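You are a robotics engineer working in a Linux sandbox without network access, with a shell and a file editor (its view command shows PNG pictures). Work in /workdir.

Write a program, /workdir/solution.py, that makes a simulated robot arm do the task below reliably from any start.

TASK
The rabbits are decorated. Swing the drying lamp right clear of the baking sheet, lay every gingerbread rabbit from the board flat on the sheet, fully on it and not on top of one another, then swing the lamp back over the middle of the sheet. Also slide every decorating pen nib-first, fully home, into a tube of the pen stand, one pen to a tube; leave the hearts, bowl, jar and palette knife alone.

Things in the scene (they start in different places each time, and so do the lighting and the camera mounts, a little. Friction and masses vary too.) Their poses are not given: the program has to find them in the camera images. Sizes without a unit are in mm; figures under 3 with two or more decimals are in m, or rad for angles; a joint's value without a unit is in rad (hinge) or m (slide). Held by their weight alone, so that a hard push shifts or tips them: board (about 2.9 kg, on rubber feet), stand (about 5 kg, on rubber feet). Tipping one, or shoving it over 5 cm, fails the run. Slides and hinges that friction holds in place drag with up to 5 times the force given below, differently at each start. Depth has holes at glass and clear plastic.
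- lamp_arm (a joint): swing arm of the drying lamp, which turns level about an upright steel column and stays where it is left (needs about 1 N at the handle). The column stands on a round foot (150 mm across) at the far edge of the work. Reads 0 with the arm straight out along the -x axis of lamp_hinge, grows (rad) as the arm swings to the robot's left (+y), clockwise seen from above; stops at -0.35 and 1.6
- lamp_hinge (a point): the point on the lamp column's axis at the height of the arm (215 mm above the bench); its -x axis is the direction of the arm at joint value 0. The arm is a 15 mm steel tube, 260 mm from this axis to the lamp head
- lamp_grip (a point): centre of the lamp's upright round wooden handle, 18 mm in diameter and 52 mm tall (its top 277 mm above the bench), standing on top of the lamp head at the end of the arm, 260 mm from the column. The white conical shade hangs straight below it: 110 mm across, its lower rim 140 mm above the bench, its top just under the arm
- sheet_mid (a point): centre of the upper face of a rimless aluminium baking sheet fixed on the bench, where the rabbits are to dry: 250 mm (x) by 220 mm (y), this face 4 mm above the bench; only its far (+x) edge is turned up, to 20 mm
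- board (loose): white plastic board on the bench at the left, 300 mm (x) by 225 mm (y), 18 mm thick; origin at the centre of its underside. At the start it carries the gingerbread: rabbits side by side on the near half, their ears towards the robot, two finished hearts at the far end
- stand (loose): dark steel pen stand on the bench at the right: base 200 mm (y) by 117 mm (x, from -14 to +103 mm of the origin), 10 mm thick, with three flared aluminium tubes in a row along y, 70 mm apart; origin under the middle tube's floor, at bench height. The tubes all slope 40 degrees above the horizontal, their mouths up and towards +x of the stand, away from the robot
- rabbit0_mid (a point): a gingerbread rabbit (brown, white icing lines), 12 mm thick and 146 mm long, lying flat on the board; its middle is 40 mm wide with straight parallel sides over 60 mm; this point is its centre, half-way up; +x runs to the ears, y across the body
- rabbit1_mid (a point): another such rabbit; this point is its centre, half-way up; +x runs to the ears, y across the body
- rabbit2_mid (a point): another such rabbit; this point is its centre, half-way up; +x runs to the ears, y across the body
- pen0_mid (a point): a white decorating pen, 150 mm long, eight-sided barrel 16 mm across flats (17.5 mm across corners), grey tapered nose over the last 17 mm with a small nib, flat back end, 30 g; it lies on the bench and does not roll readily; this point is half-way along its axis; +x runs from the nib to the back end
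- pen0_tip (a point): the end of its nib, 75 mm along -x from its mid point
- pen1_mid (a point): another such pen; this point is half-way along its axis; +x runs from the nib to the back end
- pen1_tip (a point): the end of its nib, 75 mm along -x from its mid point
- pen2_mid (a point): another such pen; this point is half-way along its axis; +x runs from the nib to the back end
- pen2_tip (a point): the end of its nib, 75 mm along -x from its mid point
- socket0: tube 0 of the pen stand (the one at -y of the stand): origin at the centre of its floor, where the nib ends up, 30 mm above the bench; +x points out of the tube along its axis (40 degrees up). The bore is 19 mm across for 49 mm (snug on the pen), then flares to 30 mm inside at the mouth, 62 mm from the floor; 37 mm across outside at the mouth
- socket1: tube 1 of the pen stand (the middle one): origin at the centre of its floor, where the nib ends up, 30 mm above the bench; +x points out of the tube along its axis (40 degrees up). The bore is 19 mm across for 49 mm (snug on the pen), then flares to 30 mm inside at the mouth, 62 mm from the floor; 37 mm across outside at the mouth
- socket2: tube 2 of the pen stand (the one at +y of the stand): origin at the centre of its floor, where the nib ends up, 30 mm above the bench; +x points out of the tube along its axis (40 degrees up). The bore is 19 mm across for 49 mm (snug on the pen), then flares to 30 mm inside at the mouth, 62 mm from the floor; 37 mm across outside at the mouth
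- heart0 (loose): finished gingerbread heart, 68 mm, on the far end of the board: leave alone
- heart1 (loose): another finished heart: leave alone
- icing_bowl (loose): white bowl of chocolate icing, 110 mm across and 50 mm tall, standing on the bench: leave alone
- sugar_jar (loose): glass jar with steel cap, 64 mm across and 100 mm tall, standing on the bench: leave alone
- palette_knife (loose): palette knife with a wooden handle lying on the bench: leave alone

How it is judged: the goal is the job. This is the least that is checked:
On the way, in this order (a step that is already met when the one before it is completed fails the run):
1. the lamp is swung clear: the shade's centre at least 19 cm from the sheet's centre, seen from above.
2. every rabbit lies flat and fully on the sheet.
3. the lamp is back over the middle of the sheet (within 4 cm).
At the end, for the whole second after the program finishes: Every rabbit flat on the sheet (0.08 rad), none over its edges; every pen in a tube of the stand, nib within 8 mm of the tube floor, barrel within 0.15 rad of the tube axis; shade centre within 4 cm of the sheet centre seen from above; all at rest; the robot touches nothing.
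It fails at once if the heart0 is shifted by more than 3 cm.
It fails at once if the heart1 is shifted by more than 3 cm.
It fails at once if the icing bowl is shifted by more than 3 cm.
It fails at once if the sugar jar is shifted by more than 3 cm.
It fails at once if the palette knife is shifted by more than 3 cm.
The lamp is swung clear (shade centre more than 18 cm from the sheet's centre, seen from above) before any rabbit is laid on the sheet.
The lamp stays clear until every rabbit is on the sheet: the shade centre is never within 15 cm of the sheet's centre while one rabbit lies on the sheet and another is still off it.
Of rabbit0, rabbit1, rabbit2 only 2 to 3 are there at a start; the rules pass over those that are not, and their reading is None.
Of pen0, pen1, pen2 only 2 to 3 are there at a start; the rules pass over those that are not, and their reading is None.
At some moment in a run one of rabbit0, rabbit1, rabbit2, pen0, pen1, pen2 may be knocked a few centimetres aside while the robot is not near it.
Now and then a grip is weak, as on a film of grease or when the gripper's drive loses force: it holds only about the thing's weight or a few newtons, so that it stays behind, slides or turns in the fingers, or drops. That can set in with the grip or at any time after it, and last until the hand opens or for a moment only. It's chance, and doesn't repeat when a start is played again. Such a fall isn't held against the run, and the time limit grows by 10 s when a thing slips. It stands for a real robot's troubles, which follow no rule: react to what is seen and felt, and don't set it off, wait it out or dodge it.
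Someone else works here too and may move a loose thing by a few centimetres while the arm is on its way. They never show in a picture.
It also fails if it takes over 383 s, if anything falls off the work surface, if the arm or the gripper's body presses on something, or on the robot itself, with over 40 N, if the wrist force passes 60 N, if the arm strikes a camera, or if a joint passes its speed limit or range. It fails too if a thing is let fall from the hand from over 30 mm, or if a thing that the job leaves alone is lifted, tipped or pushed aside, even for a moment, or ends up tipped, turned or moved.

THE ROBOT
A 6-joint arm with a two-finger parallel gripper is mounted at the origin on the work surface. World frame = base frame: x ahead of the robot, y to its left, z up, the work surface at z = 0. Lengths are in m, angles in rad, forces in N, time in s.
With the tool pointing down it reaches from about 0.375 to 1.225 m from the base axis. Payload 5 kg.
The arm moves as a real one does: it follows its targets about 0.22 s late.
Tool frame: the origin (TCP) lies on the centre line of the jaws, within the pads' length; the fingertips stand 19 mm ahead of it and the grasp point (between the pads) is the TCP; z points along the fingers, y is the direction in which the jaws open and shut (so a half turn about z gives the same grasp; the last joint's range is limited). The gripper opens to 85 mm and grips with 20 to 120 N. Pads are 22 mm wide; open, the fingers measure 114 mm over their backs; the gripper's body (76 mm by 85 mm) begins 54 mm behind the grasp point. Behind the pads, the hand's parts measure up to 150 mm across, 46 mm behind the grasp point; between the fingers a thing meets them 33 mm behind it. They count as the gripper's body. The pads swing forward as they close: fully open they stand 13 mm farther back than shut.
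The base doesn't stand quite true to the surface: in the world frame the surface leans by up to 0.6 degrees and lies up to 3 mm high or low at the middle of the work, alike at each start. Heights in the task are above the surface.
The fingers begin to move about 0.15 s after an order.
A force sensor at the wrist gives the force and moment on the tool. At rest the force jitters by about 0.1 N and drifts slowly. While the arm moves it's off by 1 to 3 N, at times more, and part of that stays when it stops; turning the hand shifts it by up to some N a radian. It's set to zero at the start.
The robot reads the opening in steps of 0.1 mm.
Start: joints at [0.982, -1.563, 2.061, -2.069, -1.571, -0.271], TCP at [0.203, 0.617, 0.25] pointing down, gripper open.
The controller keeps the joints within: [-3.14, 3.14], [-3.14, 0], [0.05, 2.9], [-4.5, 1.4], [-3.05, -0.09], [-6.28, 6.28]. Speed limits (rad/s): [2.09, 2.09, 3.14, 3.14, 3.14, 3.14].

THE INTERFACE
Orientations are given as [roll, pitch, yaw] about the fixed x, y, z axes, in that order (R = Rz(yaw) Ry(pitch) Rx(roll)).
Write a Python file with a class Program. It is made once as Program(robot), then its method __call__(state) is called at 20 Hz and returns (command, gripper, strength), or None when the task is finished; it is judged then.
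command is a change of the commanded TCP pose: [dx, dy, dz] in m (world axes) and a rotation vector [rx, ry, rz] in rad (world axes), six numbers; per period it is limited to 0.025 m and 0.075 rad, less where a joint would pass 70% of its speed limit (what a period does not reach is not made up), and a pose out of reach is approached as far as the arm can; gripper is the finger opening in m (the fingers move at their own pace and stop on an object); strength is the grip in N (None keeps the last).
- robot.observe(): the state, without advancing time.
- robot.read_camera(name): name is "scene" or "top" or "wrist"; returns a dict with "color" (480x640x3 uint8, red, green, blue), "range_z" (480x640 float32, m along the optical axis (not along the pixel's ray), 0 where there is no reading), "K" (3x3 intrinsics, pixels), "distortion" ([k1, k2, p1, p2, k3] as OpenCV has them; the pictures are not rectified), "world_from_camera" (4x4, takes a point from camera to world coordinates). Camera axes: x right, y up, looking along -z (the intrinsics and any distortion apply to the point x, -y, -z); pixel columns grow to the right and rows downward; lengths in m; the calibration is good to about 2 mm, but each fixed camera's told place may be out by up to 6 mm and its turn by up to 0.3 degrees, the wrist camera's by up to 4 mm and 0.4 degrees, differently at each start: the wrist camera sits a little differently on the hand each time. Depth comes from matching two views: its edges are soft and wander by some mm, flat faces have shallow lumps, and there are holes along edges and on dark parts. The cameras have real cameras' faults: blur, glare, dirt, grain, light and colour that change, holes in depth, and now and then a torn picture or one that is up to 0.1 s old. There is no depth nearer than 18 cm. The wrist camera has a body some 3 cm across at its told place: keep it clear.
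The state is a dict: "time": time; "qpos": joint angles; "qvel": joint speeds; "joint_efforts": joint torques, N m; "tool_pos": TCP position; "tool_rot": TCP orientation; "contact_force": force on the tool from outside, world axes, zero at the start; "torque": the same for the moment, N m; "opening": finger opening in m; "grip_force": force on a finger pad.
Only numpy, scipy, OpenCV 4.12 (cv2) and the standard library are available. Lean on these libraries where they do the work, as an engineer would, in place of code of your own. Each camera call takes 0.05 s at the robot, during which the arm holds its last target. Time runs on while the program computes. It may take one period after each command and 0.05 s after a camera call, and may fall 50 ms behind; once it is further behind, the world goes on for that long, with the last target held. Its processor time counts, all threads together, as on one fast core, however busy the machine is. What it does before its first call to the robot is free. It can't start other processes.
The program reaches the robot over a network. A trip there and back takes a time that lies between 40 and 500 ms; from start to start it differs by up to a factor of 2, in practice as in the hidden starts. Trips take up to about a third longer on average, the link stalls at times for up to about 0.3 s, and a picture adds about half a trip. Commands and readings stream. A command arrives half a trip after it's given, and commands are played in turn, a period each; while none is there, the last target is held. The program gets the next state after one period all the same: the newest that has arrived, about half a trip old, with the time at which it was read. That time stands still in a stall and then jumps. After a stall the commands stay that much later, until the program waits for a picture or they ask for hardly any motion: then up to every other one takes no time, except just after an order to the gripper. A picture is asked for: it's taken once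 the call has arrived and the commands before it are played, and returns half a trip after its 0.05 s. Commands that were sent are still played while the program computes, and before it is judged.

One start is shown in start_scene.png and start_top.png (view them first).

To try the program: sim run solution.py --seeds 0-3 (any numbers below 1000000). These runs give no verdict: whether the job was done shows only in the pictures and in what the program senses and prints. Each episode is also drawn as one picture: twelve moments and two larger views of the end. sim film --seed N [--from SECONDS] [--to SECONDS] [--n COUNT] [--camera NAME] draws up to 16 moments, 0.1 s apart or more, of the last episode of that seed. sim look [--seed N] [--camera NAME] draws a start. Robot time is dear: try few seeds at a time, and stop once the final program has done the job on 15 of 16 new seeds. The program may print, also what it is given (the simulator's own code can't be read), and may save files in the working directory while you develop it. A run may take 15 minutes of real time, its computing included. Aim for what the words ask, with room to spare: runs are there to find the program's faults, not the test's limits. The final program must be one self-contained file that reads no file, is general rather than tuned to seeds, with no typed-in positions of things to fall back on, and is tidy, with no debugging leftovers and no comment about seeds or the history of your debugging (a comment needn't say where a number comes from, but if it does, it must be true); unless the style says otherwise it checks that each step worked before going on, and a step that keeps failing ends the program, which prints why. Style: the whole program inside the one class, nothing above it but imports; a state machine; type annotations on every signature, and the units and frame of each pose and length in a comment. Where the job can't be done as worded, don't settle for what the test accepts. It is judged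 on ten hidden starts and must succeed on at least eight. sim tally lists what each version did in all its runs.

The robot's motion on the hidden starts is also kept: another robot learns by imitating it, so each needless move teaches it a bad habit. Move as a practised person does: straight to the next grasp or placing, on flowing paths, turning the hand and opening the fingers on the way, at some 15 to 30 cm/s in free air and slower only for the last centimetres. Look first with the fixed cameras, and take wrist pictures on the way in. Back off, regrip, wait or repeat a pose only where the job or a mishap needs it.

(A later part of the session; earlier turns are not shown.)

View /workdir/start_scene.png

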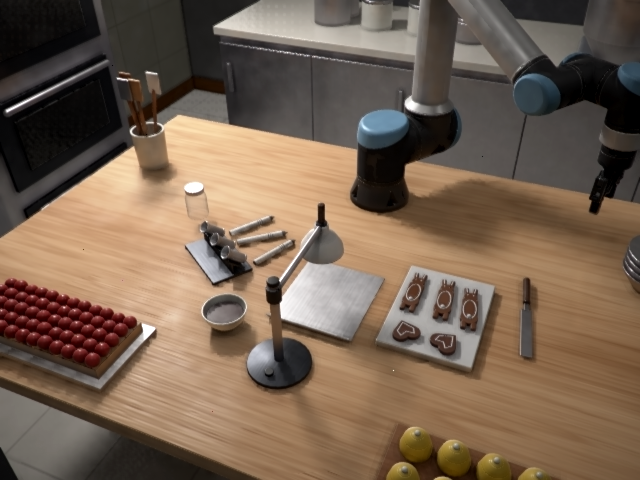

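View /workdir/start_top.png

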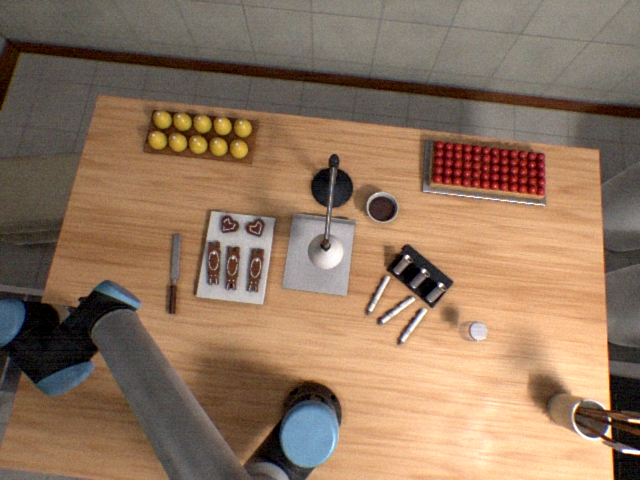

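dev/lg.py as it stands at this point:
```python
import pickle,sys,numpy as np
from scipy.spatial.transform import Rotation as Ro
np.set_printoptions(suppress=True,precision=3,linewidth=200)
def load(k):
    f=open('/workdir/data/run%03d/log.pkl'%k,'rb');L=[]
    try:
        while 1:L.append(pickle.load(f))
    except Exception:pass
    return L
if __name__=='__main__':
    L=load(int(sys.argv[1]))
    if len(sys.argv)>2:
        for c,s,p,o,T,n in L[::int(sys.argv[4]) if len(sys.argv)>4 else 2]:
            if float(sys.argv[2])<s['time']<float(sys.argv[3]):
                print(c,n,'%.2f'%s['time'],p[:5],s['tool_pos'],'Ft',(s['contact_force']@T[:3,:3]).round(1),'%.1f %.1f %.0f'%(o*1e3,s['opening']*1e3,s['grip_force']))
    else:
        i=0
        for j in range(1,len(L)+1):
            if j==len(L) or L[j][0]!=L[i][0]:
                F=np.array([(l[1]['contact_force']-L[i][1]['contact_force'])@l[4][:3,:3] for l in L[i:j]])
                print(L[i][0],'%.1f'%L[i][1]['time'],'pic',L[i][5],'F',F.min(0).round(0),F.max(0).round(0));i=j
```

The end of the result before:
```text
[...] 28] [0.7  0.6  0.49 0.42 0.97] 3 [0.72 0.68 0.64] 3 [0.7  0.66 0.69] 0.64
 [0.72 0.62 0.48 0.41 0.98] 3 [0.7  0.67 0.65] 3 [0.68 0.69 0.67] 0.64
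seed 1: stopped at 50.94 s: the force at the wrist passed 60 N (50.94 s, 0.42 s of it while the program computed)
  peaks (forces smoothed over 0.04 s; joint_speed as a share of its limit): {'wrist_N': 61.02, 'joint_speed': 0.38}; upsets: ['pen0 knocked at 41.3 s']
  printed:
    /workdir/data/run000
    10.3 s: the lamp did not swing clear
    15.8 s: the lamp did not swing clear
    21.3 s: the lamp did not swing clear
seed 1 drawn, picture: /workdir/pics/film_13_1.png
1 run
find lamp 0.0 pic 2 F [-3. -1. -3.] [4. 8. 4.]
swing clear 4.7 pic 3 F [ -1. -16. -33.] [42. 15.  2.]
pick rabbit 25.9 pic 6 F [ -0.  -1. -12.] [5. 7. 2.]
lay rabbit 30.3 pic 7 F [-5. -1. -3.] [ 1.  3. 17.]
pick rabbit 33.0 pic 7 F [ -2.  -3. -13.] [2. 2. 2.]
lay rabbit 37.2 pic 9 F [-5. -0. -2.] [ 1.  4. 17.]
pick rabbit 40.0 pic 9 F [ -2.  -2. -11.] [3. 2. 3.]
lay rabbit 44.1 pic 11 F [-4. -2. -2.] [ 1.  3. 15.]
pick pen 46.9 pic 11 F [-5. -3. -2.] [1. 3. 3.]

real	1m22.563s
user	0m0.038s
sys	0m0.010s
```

```bash
cd /workdir; python3 dev/lg.py 0 4.5 11 3; python3 dev/lg.py 0 22 34 3;  python3 dev/lg.py 0 46.5 52 3
```

View /workdir/pics/film_13_1.png

```text
find lamp 2 4.58 [0.487 0.002 0.345 3.298 0.   ] [0.474 0.031 0.345] Ft [-2.2  6.3 -1.4] 85.0 85.0 0
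swing clear 3 5.26 [0.486 0.004 0.344 3.298 0.   ] [0.487 0.002 0.345] Ft [-0.4  8.  -0. ] 45.0 85.0 0
swing clear 3 5.40 [0.492 0.001 0.328 3.297 0.   ] [0.487 0.002 0.345] Ft [-0.4  7.7 -0. ] 45.0 85.0 0
swing clear 3 5.54 [ 0.501 -0.002  0.301  3.296  0.   ] [0.487 0.002 0.345] Ft [-0.7  8.  -0.4] 45.0 85.0 0
swing clear 3 5.71 [ 0.502 -0.002  0.281  3.296  0.   ] [0.488 0.002 0.342] Ft [0.2 7.7 0.4] 45.0 70.5 0
swing clear 3 5.87 [ 0.502 -0.002  0.267  3.296  0.   ] [ 0.493 -0.     0.329] Ft [-0.8  7.7 -1.1] 45.0 47.3 0
swing clear 3 6.02 [ 0.502 -0.002  0.261  3.296  0.   ] [ 0.5   -0.003  0.306] Ft [-0.7  8.5  0.1] 45.0 45.0 0
swing clear 3 6.16 [ 0.502 -0.002  0.256  3.296  0.   ] [ 0.503 -0.003  0.286] Ft [-1.7  7.9  0.8] 45.0 45.0 0
swing clear 3 6.31 [ 0.502 -0.002  0.256  3.296  0.   ] [ 0.503 -0.004  0.271] Ft [-0.7  7.6  0.8] 0.0 45.0 0
swing clear 3 6.47 [ 0.502 -0.002  0.256  3.296  0.   ] [ 0.503 -0.004  0.262] Ft [-0.5  7.7  0.5] 0.0 45.0 0
swing clear 3 6.60 [ 0.502 -0.002  0.256  3.296  0.   ] [ 0.503 -0.004  0.256] Ft [-0.6  7.9  0.6] 0.0 45.0 0
swing clear 3 6.77 [ 0.502 -0.002  0.256  3.296  0.   ] [ 0.503 -0.004  0.254] Ft [-0.5  7.5 -0.1] 0.0 30.5 0
swing clear 3 6.91 [ 0.502 -0.002  0.256  3.296  0.   ] [ 0.503 -0.004  0.254] Ft [ 3.2  9.3 -5.9] 0.0 17.4 27
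swing clear 3 7.07 [0.501 0.003 0.256 3.275 0.   ] [ 0.503 -0.004  0.254] Ft [ 4.7  9.9 -6.7] 0.0 17.4 27
swing clear 3 7.21 [0.499 0.02  0.256 3.21  0.   ] [ 0.503 -0.004  0.254] Ft [ 5.6  9.4 -7.1] 0.0 17.4 27
swing clear 3 7.37 [0.499 0.046 0.256 3.109 0.   ] [ 0.503 -0.003  0.254] Ft [ 5.2  2.3 -4.8] 0.0 17.4 27
swing clear 3 7.51 [0.501 0.073 0.256 3.005 0.   ] [0.503 0.    0.254] Ft [ 9.  -0.3 -7.7] 0.0 17.4 27
swing clear 3 7.65 [0.506 0.1   0.256 2.9   0.   ] [0.501 0.012 0.254] Ft [ 18.5  -4.9 -14. ] 0.0 17.4 28
swing clear 3 7.82 [0.509 0.109 0.256 2.865 0.   ] [0.5   0.036 0.254] Ft [ 35.6  -6.7 -27.3] 0.0 17.5 29
swing clear 3 7.97 [0.502 0.082 0.256 2.97  0.   ] [0.501 0.062 0.254] Ft [ 39.3   0.8 -28.5] 0.0 17.5 29
swing clear 3 8.10 [0.499 0.055 0.256 3.074 0.   ] [0.505 0.086 0.254] Ft [ 41.6   7.7 -29. ] 0.0 17.5 29
swing clear 3 8.27 [0.499 0.028 0.256 3.179 0.   ] [0.508 0.101 0.254] Ft [ 15.9  19.2 -14.2] 0.0 17.5 28
swing clear 3 8.41 [0.499 0.02  0.256 3.21  0.   ] [0.505 0.089 0.254] Ft [ 21.6  17.7 -20.8] 0.0 17.5 28
swing clear 3 8.56 [0.499 0.02  0.256 3.21  0.   ] [0.502 0.065 0.254] Ft [ 34.4  18.6 -26.5] 0.0 17.5 29
swing clear 3 8.69 [0.499 0.02  0.256 3.21  0.   ] [0.5   0.042 0.254] Ft [ 38.6  13.4 -27.9] 0.0 17.5 29
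swing clear 3 8.86 [0.499 0.02  0.256 3.21  0.   ] [0.5   0.024 0.254] Ft [ 18.6  10.  -15.7] 0.0 17.5 28
swing clear 3 9.00 [0.499 0.02  0.256 3.21  0.   ] [0.501 0.02  0.254] Ft [ 11.4  11.  -10.8] 50.0 17.4 27
swing clear 3 9.17 [0.499 0.02  0.256 3.21  0.   ] [0.501 0.019 0.254] Ft [ 9.5 11.1 -9.8] 50.0 17.4 27
swing clear 3 9.31 [0.499 0.02  0.256 3.21  0.   ] [0.501 0.019 0.254] Ft [ 8.9 11.5 -9.6] 50.0 17.4 27
swing clear 3 9.45 [0.499 0.02  0.257 3.21  0.   ] [0.501 0.019 0.254] Ft [-0.   7.6 -0.1] 50.0 22.2 0
swing clear 3 9.62 [0.499 0.02  0.269 3.21  0.   ] [0.501 0.019 0.254] Ft [-0.2  7.7 -0.2] 50.0 46.9 0
swing clear 3 9.76 [0.499 0.02  0.295 3.21  0.   ] [0.501 0.019 0.254] Ft [-0.1  7.5 -0.1] 50.0 50.0 0
swing clear 3 9.91 [0.499 0.02  0.325 3.21  0.   ] [0.501 0.019 0.255] Ft [-0.1  7.5  0.7] 50.0 50.0 0
swing clear 3 10.06 [0.499 0.02  0.342 3.21  0.   ] [0.501 0.019 0.263] Ft [-1.   7.8  0.4] 50.0 50.0 0
swing clear 3 10.21 [0.499 0.02  0.345 3.21  0.   ] [0.501 0.019 0.283] Ft [-0.5  7.  -1.1] 50.0 50.0 0
swing clear 4 10.78 [0.499 0.02  0.341 3.21  0.   ] [0.501 0.018 0.342] Ft [-0.   7.7  0.2] 45.0 50.0 0
swing clear 4 10.93 [0.499 0.02  0.323 3.208 0.   ] [0.501 0.018 0.343] Ft [-0.3  7.4  0. ] 45.0 50.0 0
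swing clear 6 22.11 [0.501 0.074 0.288 2.999 0.   ] [0.503 0.072 0.343] Ft [ 0.4  7.3 -0.1] 45.0 49.5 0
swing clear 6 22.26 [0.501 0.074 0.271 2.999 0.   ] [0.503 0.072 0.337] Ft [-0.5  7.5 -1.3] 45.0 45.0 0
swing clear 6 22.41 [0.501 0.074 0.263 2.999 0.   ] [0.503 0.072 0.32 ] Ft [0.5 6.4 0. ] 45.0 45.0 0
swing clear 6 22.57 [0.501 0.074 0.257 2.999 0.   ] [0.503 0.072 0.295] Ft [-0.2  7.4  0.4] 45.0 45.0 0
swing clear 6 22.71 [0.501 0.074 0.256 2.999 0.   ] [0.503 0.072 0.278] Ft [0.9 5.6 0.2] 0.0 45.0 0
swing clear 6 22.86 [0.501 0.074 0.256 2.999 0.   ] [0.502 0.073 0.266] Ft [-0.2  7.5 -0.3] 0.0 45.0 0
swing clear 6 23.01 [0.501 0.074 0.256 2.999 0.   ] [0.502 0.073 0.258] Ft [ 0.1  7.  -0.3] 0.0 45.0 0
swing clear 6 23.16 [0.501 0.074 0.256 2.999 0.   ] [0.502 0.073 0.255] Ft [0.2 6.6 0.1] 0.0 39.1 0
swing clear 6 23.31 [0.501 0.074 0.256 2.999 0.   ] [0.502 0.073 0.254] Ft [  4.4   3.1 -11. ] 0.0 17.4 28
swing clear 6 23.46 [0.501 0.076 0.256 2.99  0.   ] [0.502 0.073 0.254] Ft [ 6.1  7.1 -6.7] 0.0 17.4 27
swing clear 6 23.61 [0.503 0.089 0.256 2.94  0.   ] [0.502 0.073 0.254] Ft [ 6.8  6.7 -7.1] 0.0 17.4 27
swing clear 6 23.77 [0.509 0.112 0.256 2.85  0.   ] [0.502 0.073 0.254] Ft [ 7.2  4.9 -7.4] 0.0 17.4 27
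swing clear 6 23.91 [0.518 0.137 0.256 2.746 0.   ] [0.503 0.074 0.254] Ft [ 9.7 -0.2 -9. ] 0.0 17.4 27
swing clear 6 24.07 [0.53  0.161 0.256 2.643 0.   ] [0.504 0.084 0.254] Ft [ 16.7  -3.  -12.5] 0.0 17.4 28
swing clear 6 24.21 [0.544 0.184 0.256 2.54  0.   ] [0.508 0.102 0.254] Ft [ 26.6  -8.8 -21.7] 0.0 17.4 28
swing clear 6 24.36 [0.56  0.205 0.256 2.437 0.   ] [0.516 0.125 0.254] Ft [ 31.9 -11.7 -22.9] 0.0 17.4 29
swing clear 6 24.52 [0.579 0.225 0.256 2.333 0.   ] [0.527 0.151 0.255] Ft [ 33.6 -10.  -21. ] 0.0 17.4 29
swing clear 6 24.65 [0.599 0.242 0.256 2.23  0.   ] [0.538 0.172 0.255] Ft [ 36.2 -11.4 -18.9] 0.0 17.4 29
swing clear 6 24.82 [0.621 0.258 0.256 2.127 0.   ] [0.555 0.196 0.255] Ft [ 34.2 -11.4 -16. ] 0.0 17.4 28
swing clear 6 24.96 [0.643 0.27  0.256 2.028 0.   ] [0.571 0.216 0.255] Ft [ 31.7 -12.  -12.5] 0.0 17.4 28
swing clear 6 25.12 [0.658 0.277 0.256 1.964 0.   ] [0.592 0.235 0.255] Ft [ 31.2  -9.9 -12.2] 0.0 17.4 28
swing clear 6 25.26 [0.664 0.279 0.256 1.943 0.   ] [0.612 0.251 0.255] Ft [31.5 -8.4 -8.8] 0.0 17.4 27
swing clear 6 25.41 [0.664 0.279 0.256 1.943 0.   ] [0.634 0.264 0.254] Ft [30.4 -4.3 -6.7] 0.0 17.4 27
swing clear 6 25.56 [0.664 0.279 0.256 1.943 0.   ] [0.651 0.273 0.254] Ft [25.6 -2.  -4.6] 50.0 17.4 27
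swing clear 6 25.72 [0.664 0.279 0.256 1.943 0.   ] [0.661 0.277 0.254] Ft [21.1 -1.5 -5.5] 50.0 17.4 27
swing clear 6 25.86 [0.664 0.279 0.256 1.943 0.   ] [0.664 0.279 0.254] Ft [20.5 -1.4 -5.9] 50.0 17.4 27
pick rabbit 6 26.01 [0.664 0.279 0.264 1.943 0.   ] [0.665 0.278 0.254] Ft [ 1.9  2.6 -0.1] 52.0 38.2 0
pick rabbit 6 26.17 [0.664 0.279 0.287 1.943 0.   ] [0.665 0.278 0.254] Ft [1.8 2.5 0. ] 52.0 50.0 0
pick rabbit 6 26.32 [0.659 0.279 0.316 1.971 0.   ] [0.665 0.278 0.255] Ft [1.6 2.9 0.4] 52.0 50.5 0
pick rabbit 6 26.46 [0.642 0.277 0.325 2.068 0.   ] [0.665 0.278 0.26 ] Ft [2.1 3.1 1.4] 52.0 52.0 0
pick rabbit 6 26.61 [0.619 0.275 0.325 2.2   0.   ] [0.665 0.278 0.277] Ft [1.5 3.4 2. ] 52.0 52.0 0
pick rabbit 6 26.77 [0.595 0.273 0.325 2.342 0.   ] [0.661 0.277 0.304] Ft [ 0.   3.  -2.4] 52.0 52.0 0
pick rabbit 6 26.92 [0.57  0.271 0.321 2.482 0.   ] [0.649 0.276 0.318] Ft [ 1.   3.9 -2. ] 52.0 52.0 0
pick rabbit 6 27.07 [0.549 0.269 0.3   2.605 0.   ] [0.629 0.274 0.322] Ft [ 1.2  4.8 -0.8] 52.0 52.0 0
pick rabbit 6 27.20 [0.532 0.267 0.271 2.707 0.   ] [0.608 0.272 0.323] Ft [-0.3  4.4 -1. ] 52.0 52.0 0
pick rabbit 6 27.36 [0.514 0.266 0.242 2.808 0.   ] [0.583 0.27  0.321] Ft [ 0.2  4.  -0.4] 52.0 52.0 0
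pick rabbit 6 27.52 [0.497 0.264 0.213 2.91  0.   ] [0.56  0.268 0.305] Ft [-0.6  4.2 -2.1] 52.0 52.0 0
pick rabbit 6 27.64 [0.479 0.262 0.184 3.012 0.   ] [0.544 0.267 0.284] Ft [-2.1  5.3  1.6] 52.0 52.0 0
pick rabbit 6 27.81 [0.462 0.261 0.155 3.112 0.   ] [0.524 0.265 0.253] Ft [ 1.6  4.4 -1. ] 52.0 52.0 0
pick rabbit 6 27.96 [0.45  0.26  0.135 3.181 0.   ] [0.506 0.264 0.224] Ft [-1.   6.1 -1.5] 52.0 52.0 0
pick rabbit 6 28.11 [0.444 0.259 0.126 3.213 0.   ] [0.488 0.262 0.195] Ft [-2.5  7.9 -0.8] 52.0 52.0 0
pick rabbit 6 28.27 [0.444 0.259 0.125 3.215 0.   ] [0.47  0.261 0.165] Ft [-0.1  5.9  0.6] 52.0 52.0 0
pick rabbit 7 28.83 [0.444 0.259 0.118 3.213 0.   ] [0.445 0.259 0.125] Ft [-0.3  7.6 -0. ] 52.0 52.0 0
pick rabbit 7 28.98 [0.443 0.258 0.096 3.206 0.   ] [0.445 0.259 0.125] Ft [-0.3  7.6 -0.2] 52.0 52.0 0
pick rabbit 7 29.12 [0.442 0.258 0.075 3.204 0.   ] [0.445 0.258 0.124] Ft [-0.5  7.6 -0.2] 52.0 52.0 0
pick rabbit 7 29.28 [0.442 0.258 0.057 3.204 0.   ] [0.444 0.258 0.117] Ft [ 0.3  7.3 -0.3] 52.0 52.0 0
pick rabbit 7 29.43 [0.442 0.258 0.046 3.204 0.   ] [0.444 0.258 0.1  ] Ft [-0.5  8.  -0. ] 52.0 52.0 0
pick rabbit 7 29.57 [0.442 0.258 0.041 3.204 0.   ] [0.443 0.257 0.082] Ft [-1.3  7.3  0.6] 52.0 52.0 0
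pick rabbit 7 29.73 [0.442 0.258 0.04  3.204 0.   ] [0.443 0.257 0.065] Ft [-0.4  8.5  0.1] 0.0 52.0 0
pick rabbit 7 29.88 [0.442 0.258 0.04  3.204 0.   ] [0.443 0.257 0.051] Ft [-0.6  7.6  0.3] 0.0 52.0 0
pick rabbit 7 30.02 [0.442 0.258 0.04  3.204 0.   ] [0.443 0.257 0.044] Ft [-0.6  7.3  0.3] 0.0 52.0 0
pick rabbit 7 30.18 [0.442 0.258 0.04  3.204 0.   ] [0.443 0.257 0.04 ] Ft [0.1 7.8 0.2] 0.0 46.1 0
lay rabbit 7 30.32 [0.442 0.258 0.041 3.204 0.   ] [0.443 0.258 0.04 ] Ft [  3.    7.1 -14.1] 0.0 39.3 21
lay rabbit 7 30.48 [0.442 0.258 0.053 3.204 0.   ] [0.443 0.258 0.04 ] Ft [  3.4   6.9 -16. ] 0.0 39.3 21
lay rabbit 7 30.62 [0.443 0.254 0.077 3.204 0.   ] [0.443 0.258 0.04 ] Ft [  3.9   6.8 -16.9] 0.0 39.3 21
lay rabbit 7 30.78 [0.447 0.233 0.085 3.203 0.   ] [0.443 0.257 0.041] Ft [0.8 7.3 0.6] 0.0 39.3 20
lay rabbit 7 30.92 [0.454 0.199 0.085 3.201 0.   ] [0.443 0.257 0.048] Ft [-1.2  6.7  1.8] 0.0 39.3 20
lay rabbit 7 31.07 [0.462 0.158 0.085 3.199 0.   ] [0.444 0.254 0.067] Ft [-1.1  8.1  0.3] 0.0 39.3 20
lay rabbit 7 31.23 [0.47  0.118 0.085 3.197 0.   ] [0.447 0.238 0.08 ] Ft [ 0.4  9.7 -1. ] 0.0 39.3 20
lay rabbit 7 31.38 [0.478 0.077 0.085 3.194 0.   ] [0.453 0.209 0.083] Ft [ 1.4  8.5 -1.2] 0.0 39.3 20
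lay rabbit 7 31.53 [0.486 0.037 0.085 3.192 0.   ] [0.46  0.172 0.084] Ft [-1.   8.8  1.6] 0.0 39.3 20
lay rabbit 7 31.66 [0.493 0.    0.085 3.19  0.   ] [0.467 0.139 0.084] Ft [-1.5  6.   1.6] 0.0 39.3 20
lay rabbit 7 31.82 [ 0.498 -0.024  0.078  3.189  0.   ] [0.476 0.094 0.083] Ft [ 0.6  7.9 -0.4] 0.0 39.3 20
lay rabbit 7 31.96 [ 0.499 -0.029  0.057  3.189  0.   ] [0.483 0.058 0.083] Ft [0.9 8.2 1.1] 0.0 39.3 20
lay rabbit 7 32.12 [ 0.499 -0.029  0.04   3.189  0.   ] [0.491 0.016 0.083] Ft [-0.2  5.9  1. ] 0.0 39.3 20
lay rabbit 7 32.28 [ 0.499 -0.029  0.03   3.189  0.   ] [ 0.497 -0.013  0.077] Ft [ 0.   6.  -0.5] 0.0 39.3 20
lay rabbit 7 32.42 [ 0.499 -0.029  0.026  3.189  0.   ] [ 0.499 -0.025  0.062] Ft [0.1 7.7 1.7] 0.0 39.3 20
lay rabbit 7 32.58 [ 0.499 -0.029  0.026  3.189  0.   ] [ 0.499 -0.029  0.044] Ft [-0.4  7.   1.4] 49.0 39.3 20
lay rabbit 7 32.73 [ 0.499 -0.029  0.026  3.189  0.   ] [ 0.499 -0.029  0.032] Ft [-0.   6.9  0.5] 49.0 39.3 20
lay rabbit 7 32.87 [ 0.499 -0.029  0.026  3.189  0.   ] [ 0.499 -0.03   0.027] Ft [-0.3  7.7  0.2] 49.0 39.3 20
pick rabbit 7 33.03 [ 0.499 -0.029  0.027  3.189  0.   ] [ 0.499 -0.03   0.024] Ft [ 0.1  7.4 -0.2] 52.0 46.4 0
pick rabbit 7 33.18 [ 0.499 -0.029  0.039  3.189  0.   ] [ 0.499 -0.03   0.024] Ft [-0.2  7.2 -0.3] 52.0 49.0 0
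pick rabbit 7 33.32 [ 0.499 -0.029  0.067  3.188  0.   ] [ 0.499 -0.03   0.024] Ft [-0.1  7.4  0. ] 52.0 49.0 0
pick rabbit 7 33.48 [ 0.497 -0.017  0.095  3.182  0.   ] [ 0.499 -0.03   0.025] Ft [0.2 7.4 0.4] 52.0 51.9 0
pick rabbit 7 33.62 [0.491 0.012 0.103 3.165 0.   ] [ 0.499 -0.03   0.033] Ft [0.  7.7 0.7] 52.0 52.0 0
pick rabbit 7 33.77 [0.483 0.05  0.106 3.143 0.   ] [ 0.499 -0.029  0.054] Ft [-0.6  7.1  1.5] 52.0 52.0 0
pick rabbit 7 33.92 [0.475 0.09  0.108 3.12  0.   ] [ 0.498 -0.021  0.08 ] Ft [ 1.4  5.8 -1.3] 52.0 52.0 0
lay rabbit 11 46.53 [0.493 0.102 0.026 3.189 0.   ] [0.493 0.103 0.037] Ft [0.4 7.8 0.3] 49.0 39.3 20
lay rabbit 11 46.68 [0.493 0.102 0.026 3.189 0.   ] [0.493 0.102 0.029] Ft [0.1 7.5 1. ] 49.0 39.3 20
lay rabbit 11 46.85 [0.493 0.102 0.026 3.189 0.   ] [0.493 0.102 0.025] Ft [-0.2  7.4  0.5] 49.0 39.8 6
pick pen 11 46.98 [0.493 0.102 0.034 3.189 0.   ] [0.493 0.102 0.025] Ft [-0.2  7.4 -0.5] 34.0 49.0 0
pick pen 11 47.13 [0.493 0.102 0.057 3.189 0.   ] [0.493 0.102 0.025] Ft [ 0.1  7.4 -0.2] 34.0 49.0 0
pick pen 11 47.30 [0.491 0.097 0.088 3.174 0.   ] [0.493 0.102 0.025] Ft [0.4 7.3 0.2] 34.0 48.5 0
pick pen 11 47.44 [0.485 0.076 0.102 3.108 0.   ] [0.493 0.102 0.03 ] Ft [0.3 6.8 0.5] 34.0 39.1 25
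pick pen 11 47.59 [0.476 0.046 0.105 3.019 0.   ] [0.493 0.102 0.047] Ft [1.  6.6 0.8] 34.0 39.1 25
pick pen 11 47.73 [0.466 0.013 0.108 2.92  0.   ] [0.493 0.098 0.072] Ft [ 3.3  9.5 -0.3] 34.0 39.1 25
pick pen 11 47.89 [ 0.456 -0.019  0.111  2.822  0.   ] [0.488 0.082 0.093] Ft [ 3.   7.9 -1.3] 34.0 39.1 25
pick pen 11 48.05 [ 0.446 -0.052  0.114  2.723  0.   ] [0.48  0.055 0.101] Ft [ 0.2  6.  -0.7] 34.0 39.1 25
pick pen 11 48.20 [ 0.436 -0.085  0.116  2.625  0.   ] [0.47  0.024 0.105] Ft [1.  9.1 1.5] 34.0 39.1 25
pick pen 11 48.35 [ 0.426 -0.117  0.119  2.527  0.   ] [ 0.461 -0.008  0.108] Ft [3.2 4.6 2. ] 34.0 39.1 25
pick pen 11 48.49 [ 0.416 -0.149  0.122  2.43   0.   ] [ 0.451 -0.039  0.11 ] Ft [ 4.7  4.2 -0.3] 34.0 39.1 25
pick pen 11 48.64 [ 0.41  -0.172  0.124  2.363  0.   ] [ 0.442 -0.072  0.113] Ft [3.3 3.2 0.7] 34.0 39.1 25
pick pen 11 48.79 [ 0.407 -0.182  0.125  2.333  0.   ] [ 0.432 -0.104  0.116] Ft [1.2 5.4 1.8] 34.0 39.1 25
pick pen 11 48.95 [ 0.406 -0.182  0.125  2.331  0.   ] [ 0.422 -0.138  0.119] Ft [3.1 4.6 0.2] 34.0 39.1 25
pick pen 12 49.51 [ 0.403 -0.187  0.122  2.35   0.   ] [ 0.407 -0.183  0.122] Ft [1.5 4.2 0.4] 34.0 39.1 25
pick pen 12 49.66 [ 0.394 -0.199  0.113  2.406  0.   ] [ 0.407 -0.183  0.122] Ft [1.6 4.2 0.4] 34.0 39.1 25
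pick pen 12 49.82 [ 0.379 -0.219  0.099  2.499  0.   ] [ 0.407 -0.183  0.122] Ft [ 1.4  4.9 -0.2] 34.0 39.1 25
pick pen 12 49.96 [ 0.365 -0.238  0.085  2.583  0.   ] [ 0.404 -0.187  0.12 ] Ft [ 1.7  5.3 -0.9] 34.0 39.1 25
pick pen 12 50.10 [ 0.358 -0.248  0.065  2.626  0.   ] [ 0.398 -0.196  0.113] Ft [-0.1  6.6  0.2] 34.0 39.1 25
pick pen 12 50.27 [ 0.358 -0.248  0.047  2.629  0.   ] [ 0.384 -0.215  0.1  ] Ft [0.1 5.5 0.3] 34.0 39.1 25
pick pen 12 50.42 [ 0.358 -0.248  0.033  2.629  0.   ] [ 0.371 -0.232  0.087] Ft [ 0.7  4.4 -1.3] 34.0 39.1 25
pick pen 12 50.57 [ 0.358 -0.248  0.026  2.629  0.   ] [ 0.362 -0.244  0.07 ] Ft [ 2.4  4.6 -0.4] 34.0 39.1 25
pick pen 12 50.71 [ 0.358 -0.248  0.023  2.629 -0.   ] [ 0.359 -0.247  0.052] Ft [1.4 5.4 0.8] 34.0 39.1 25
```

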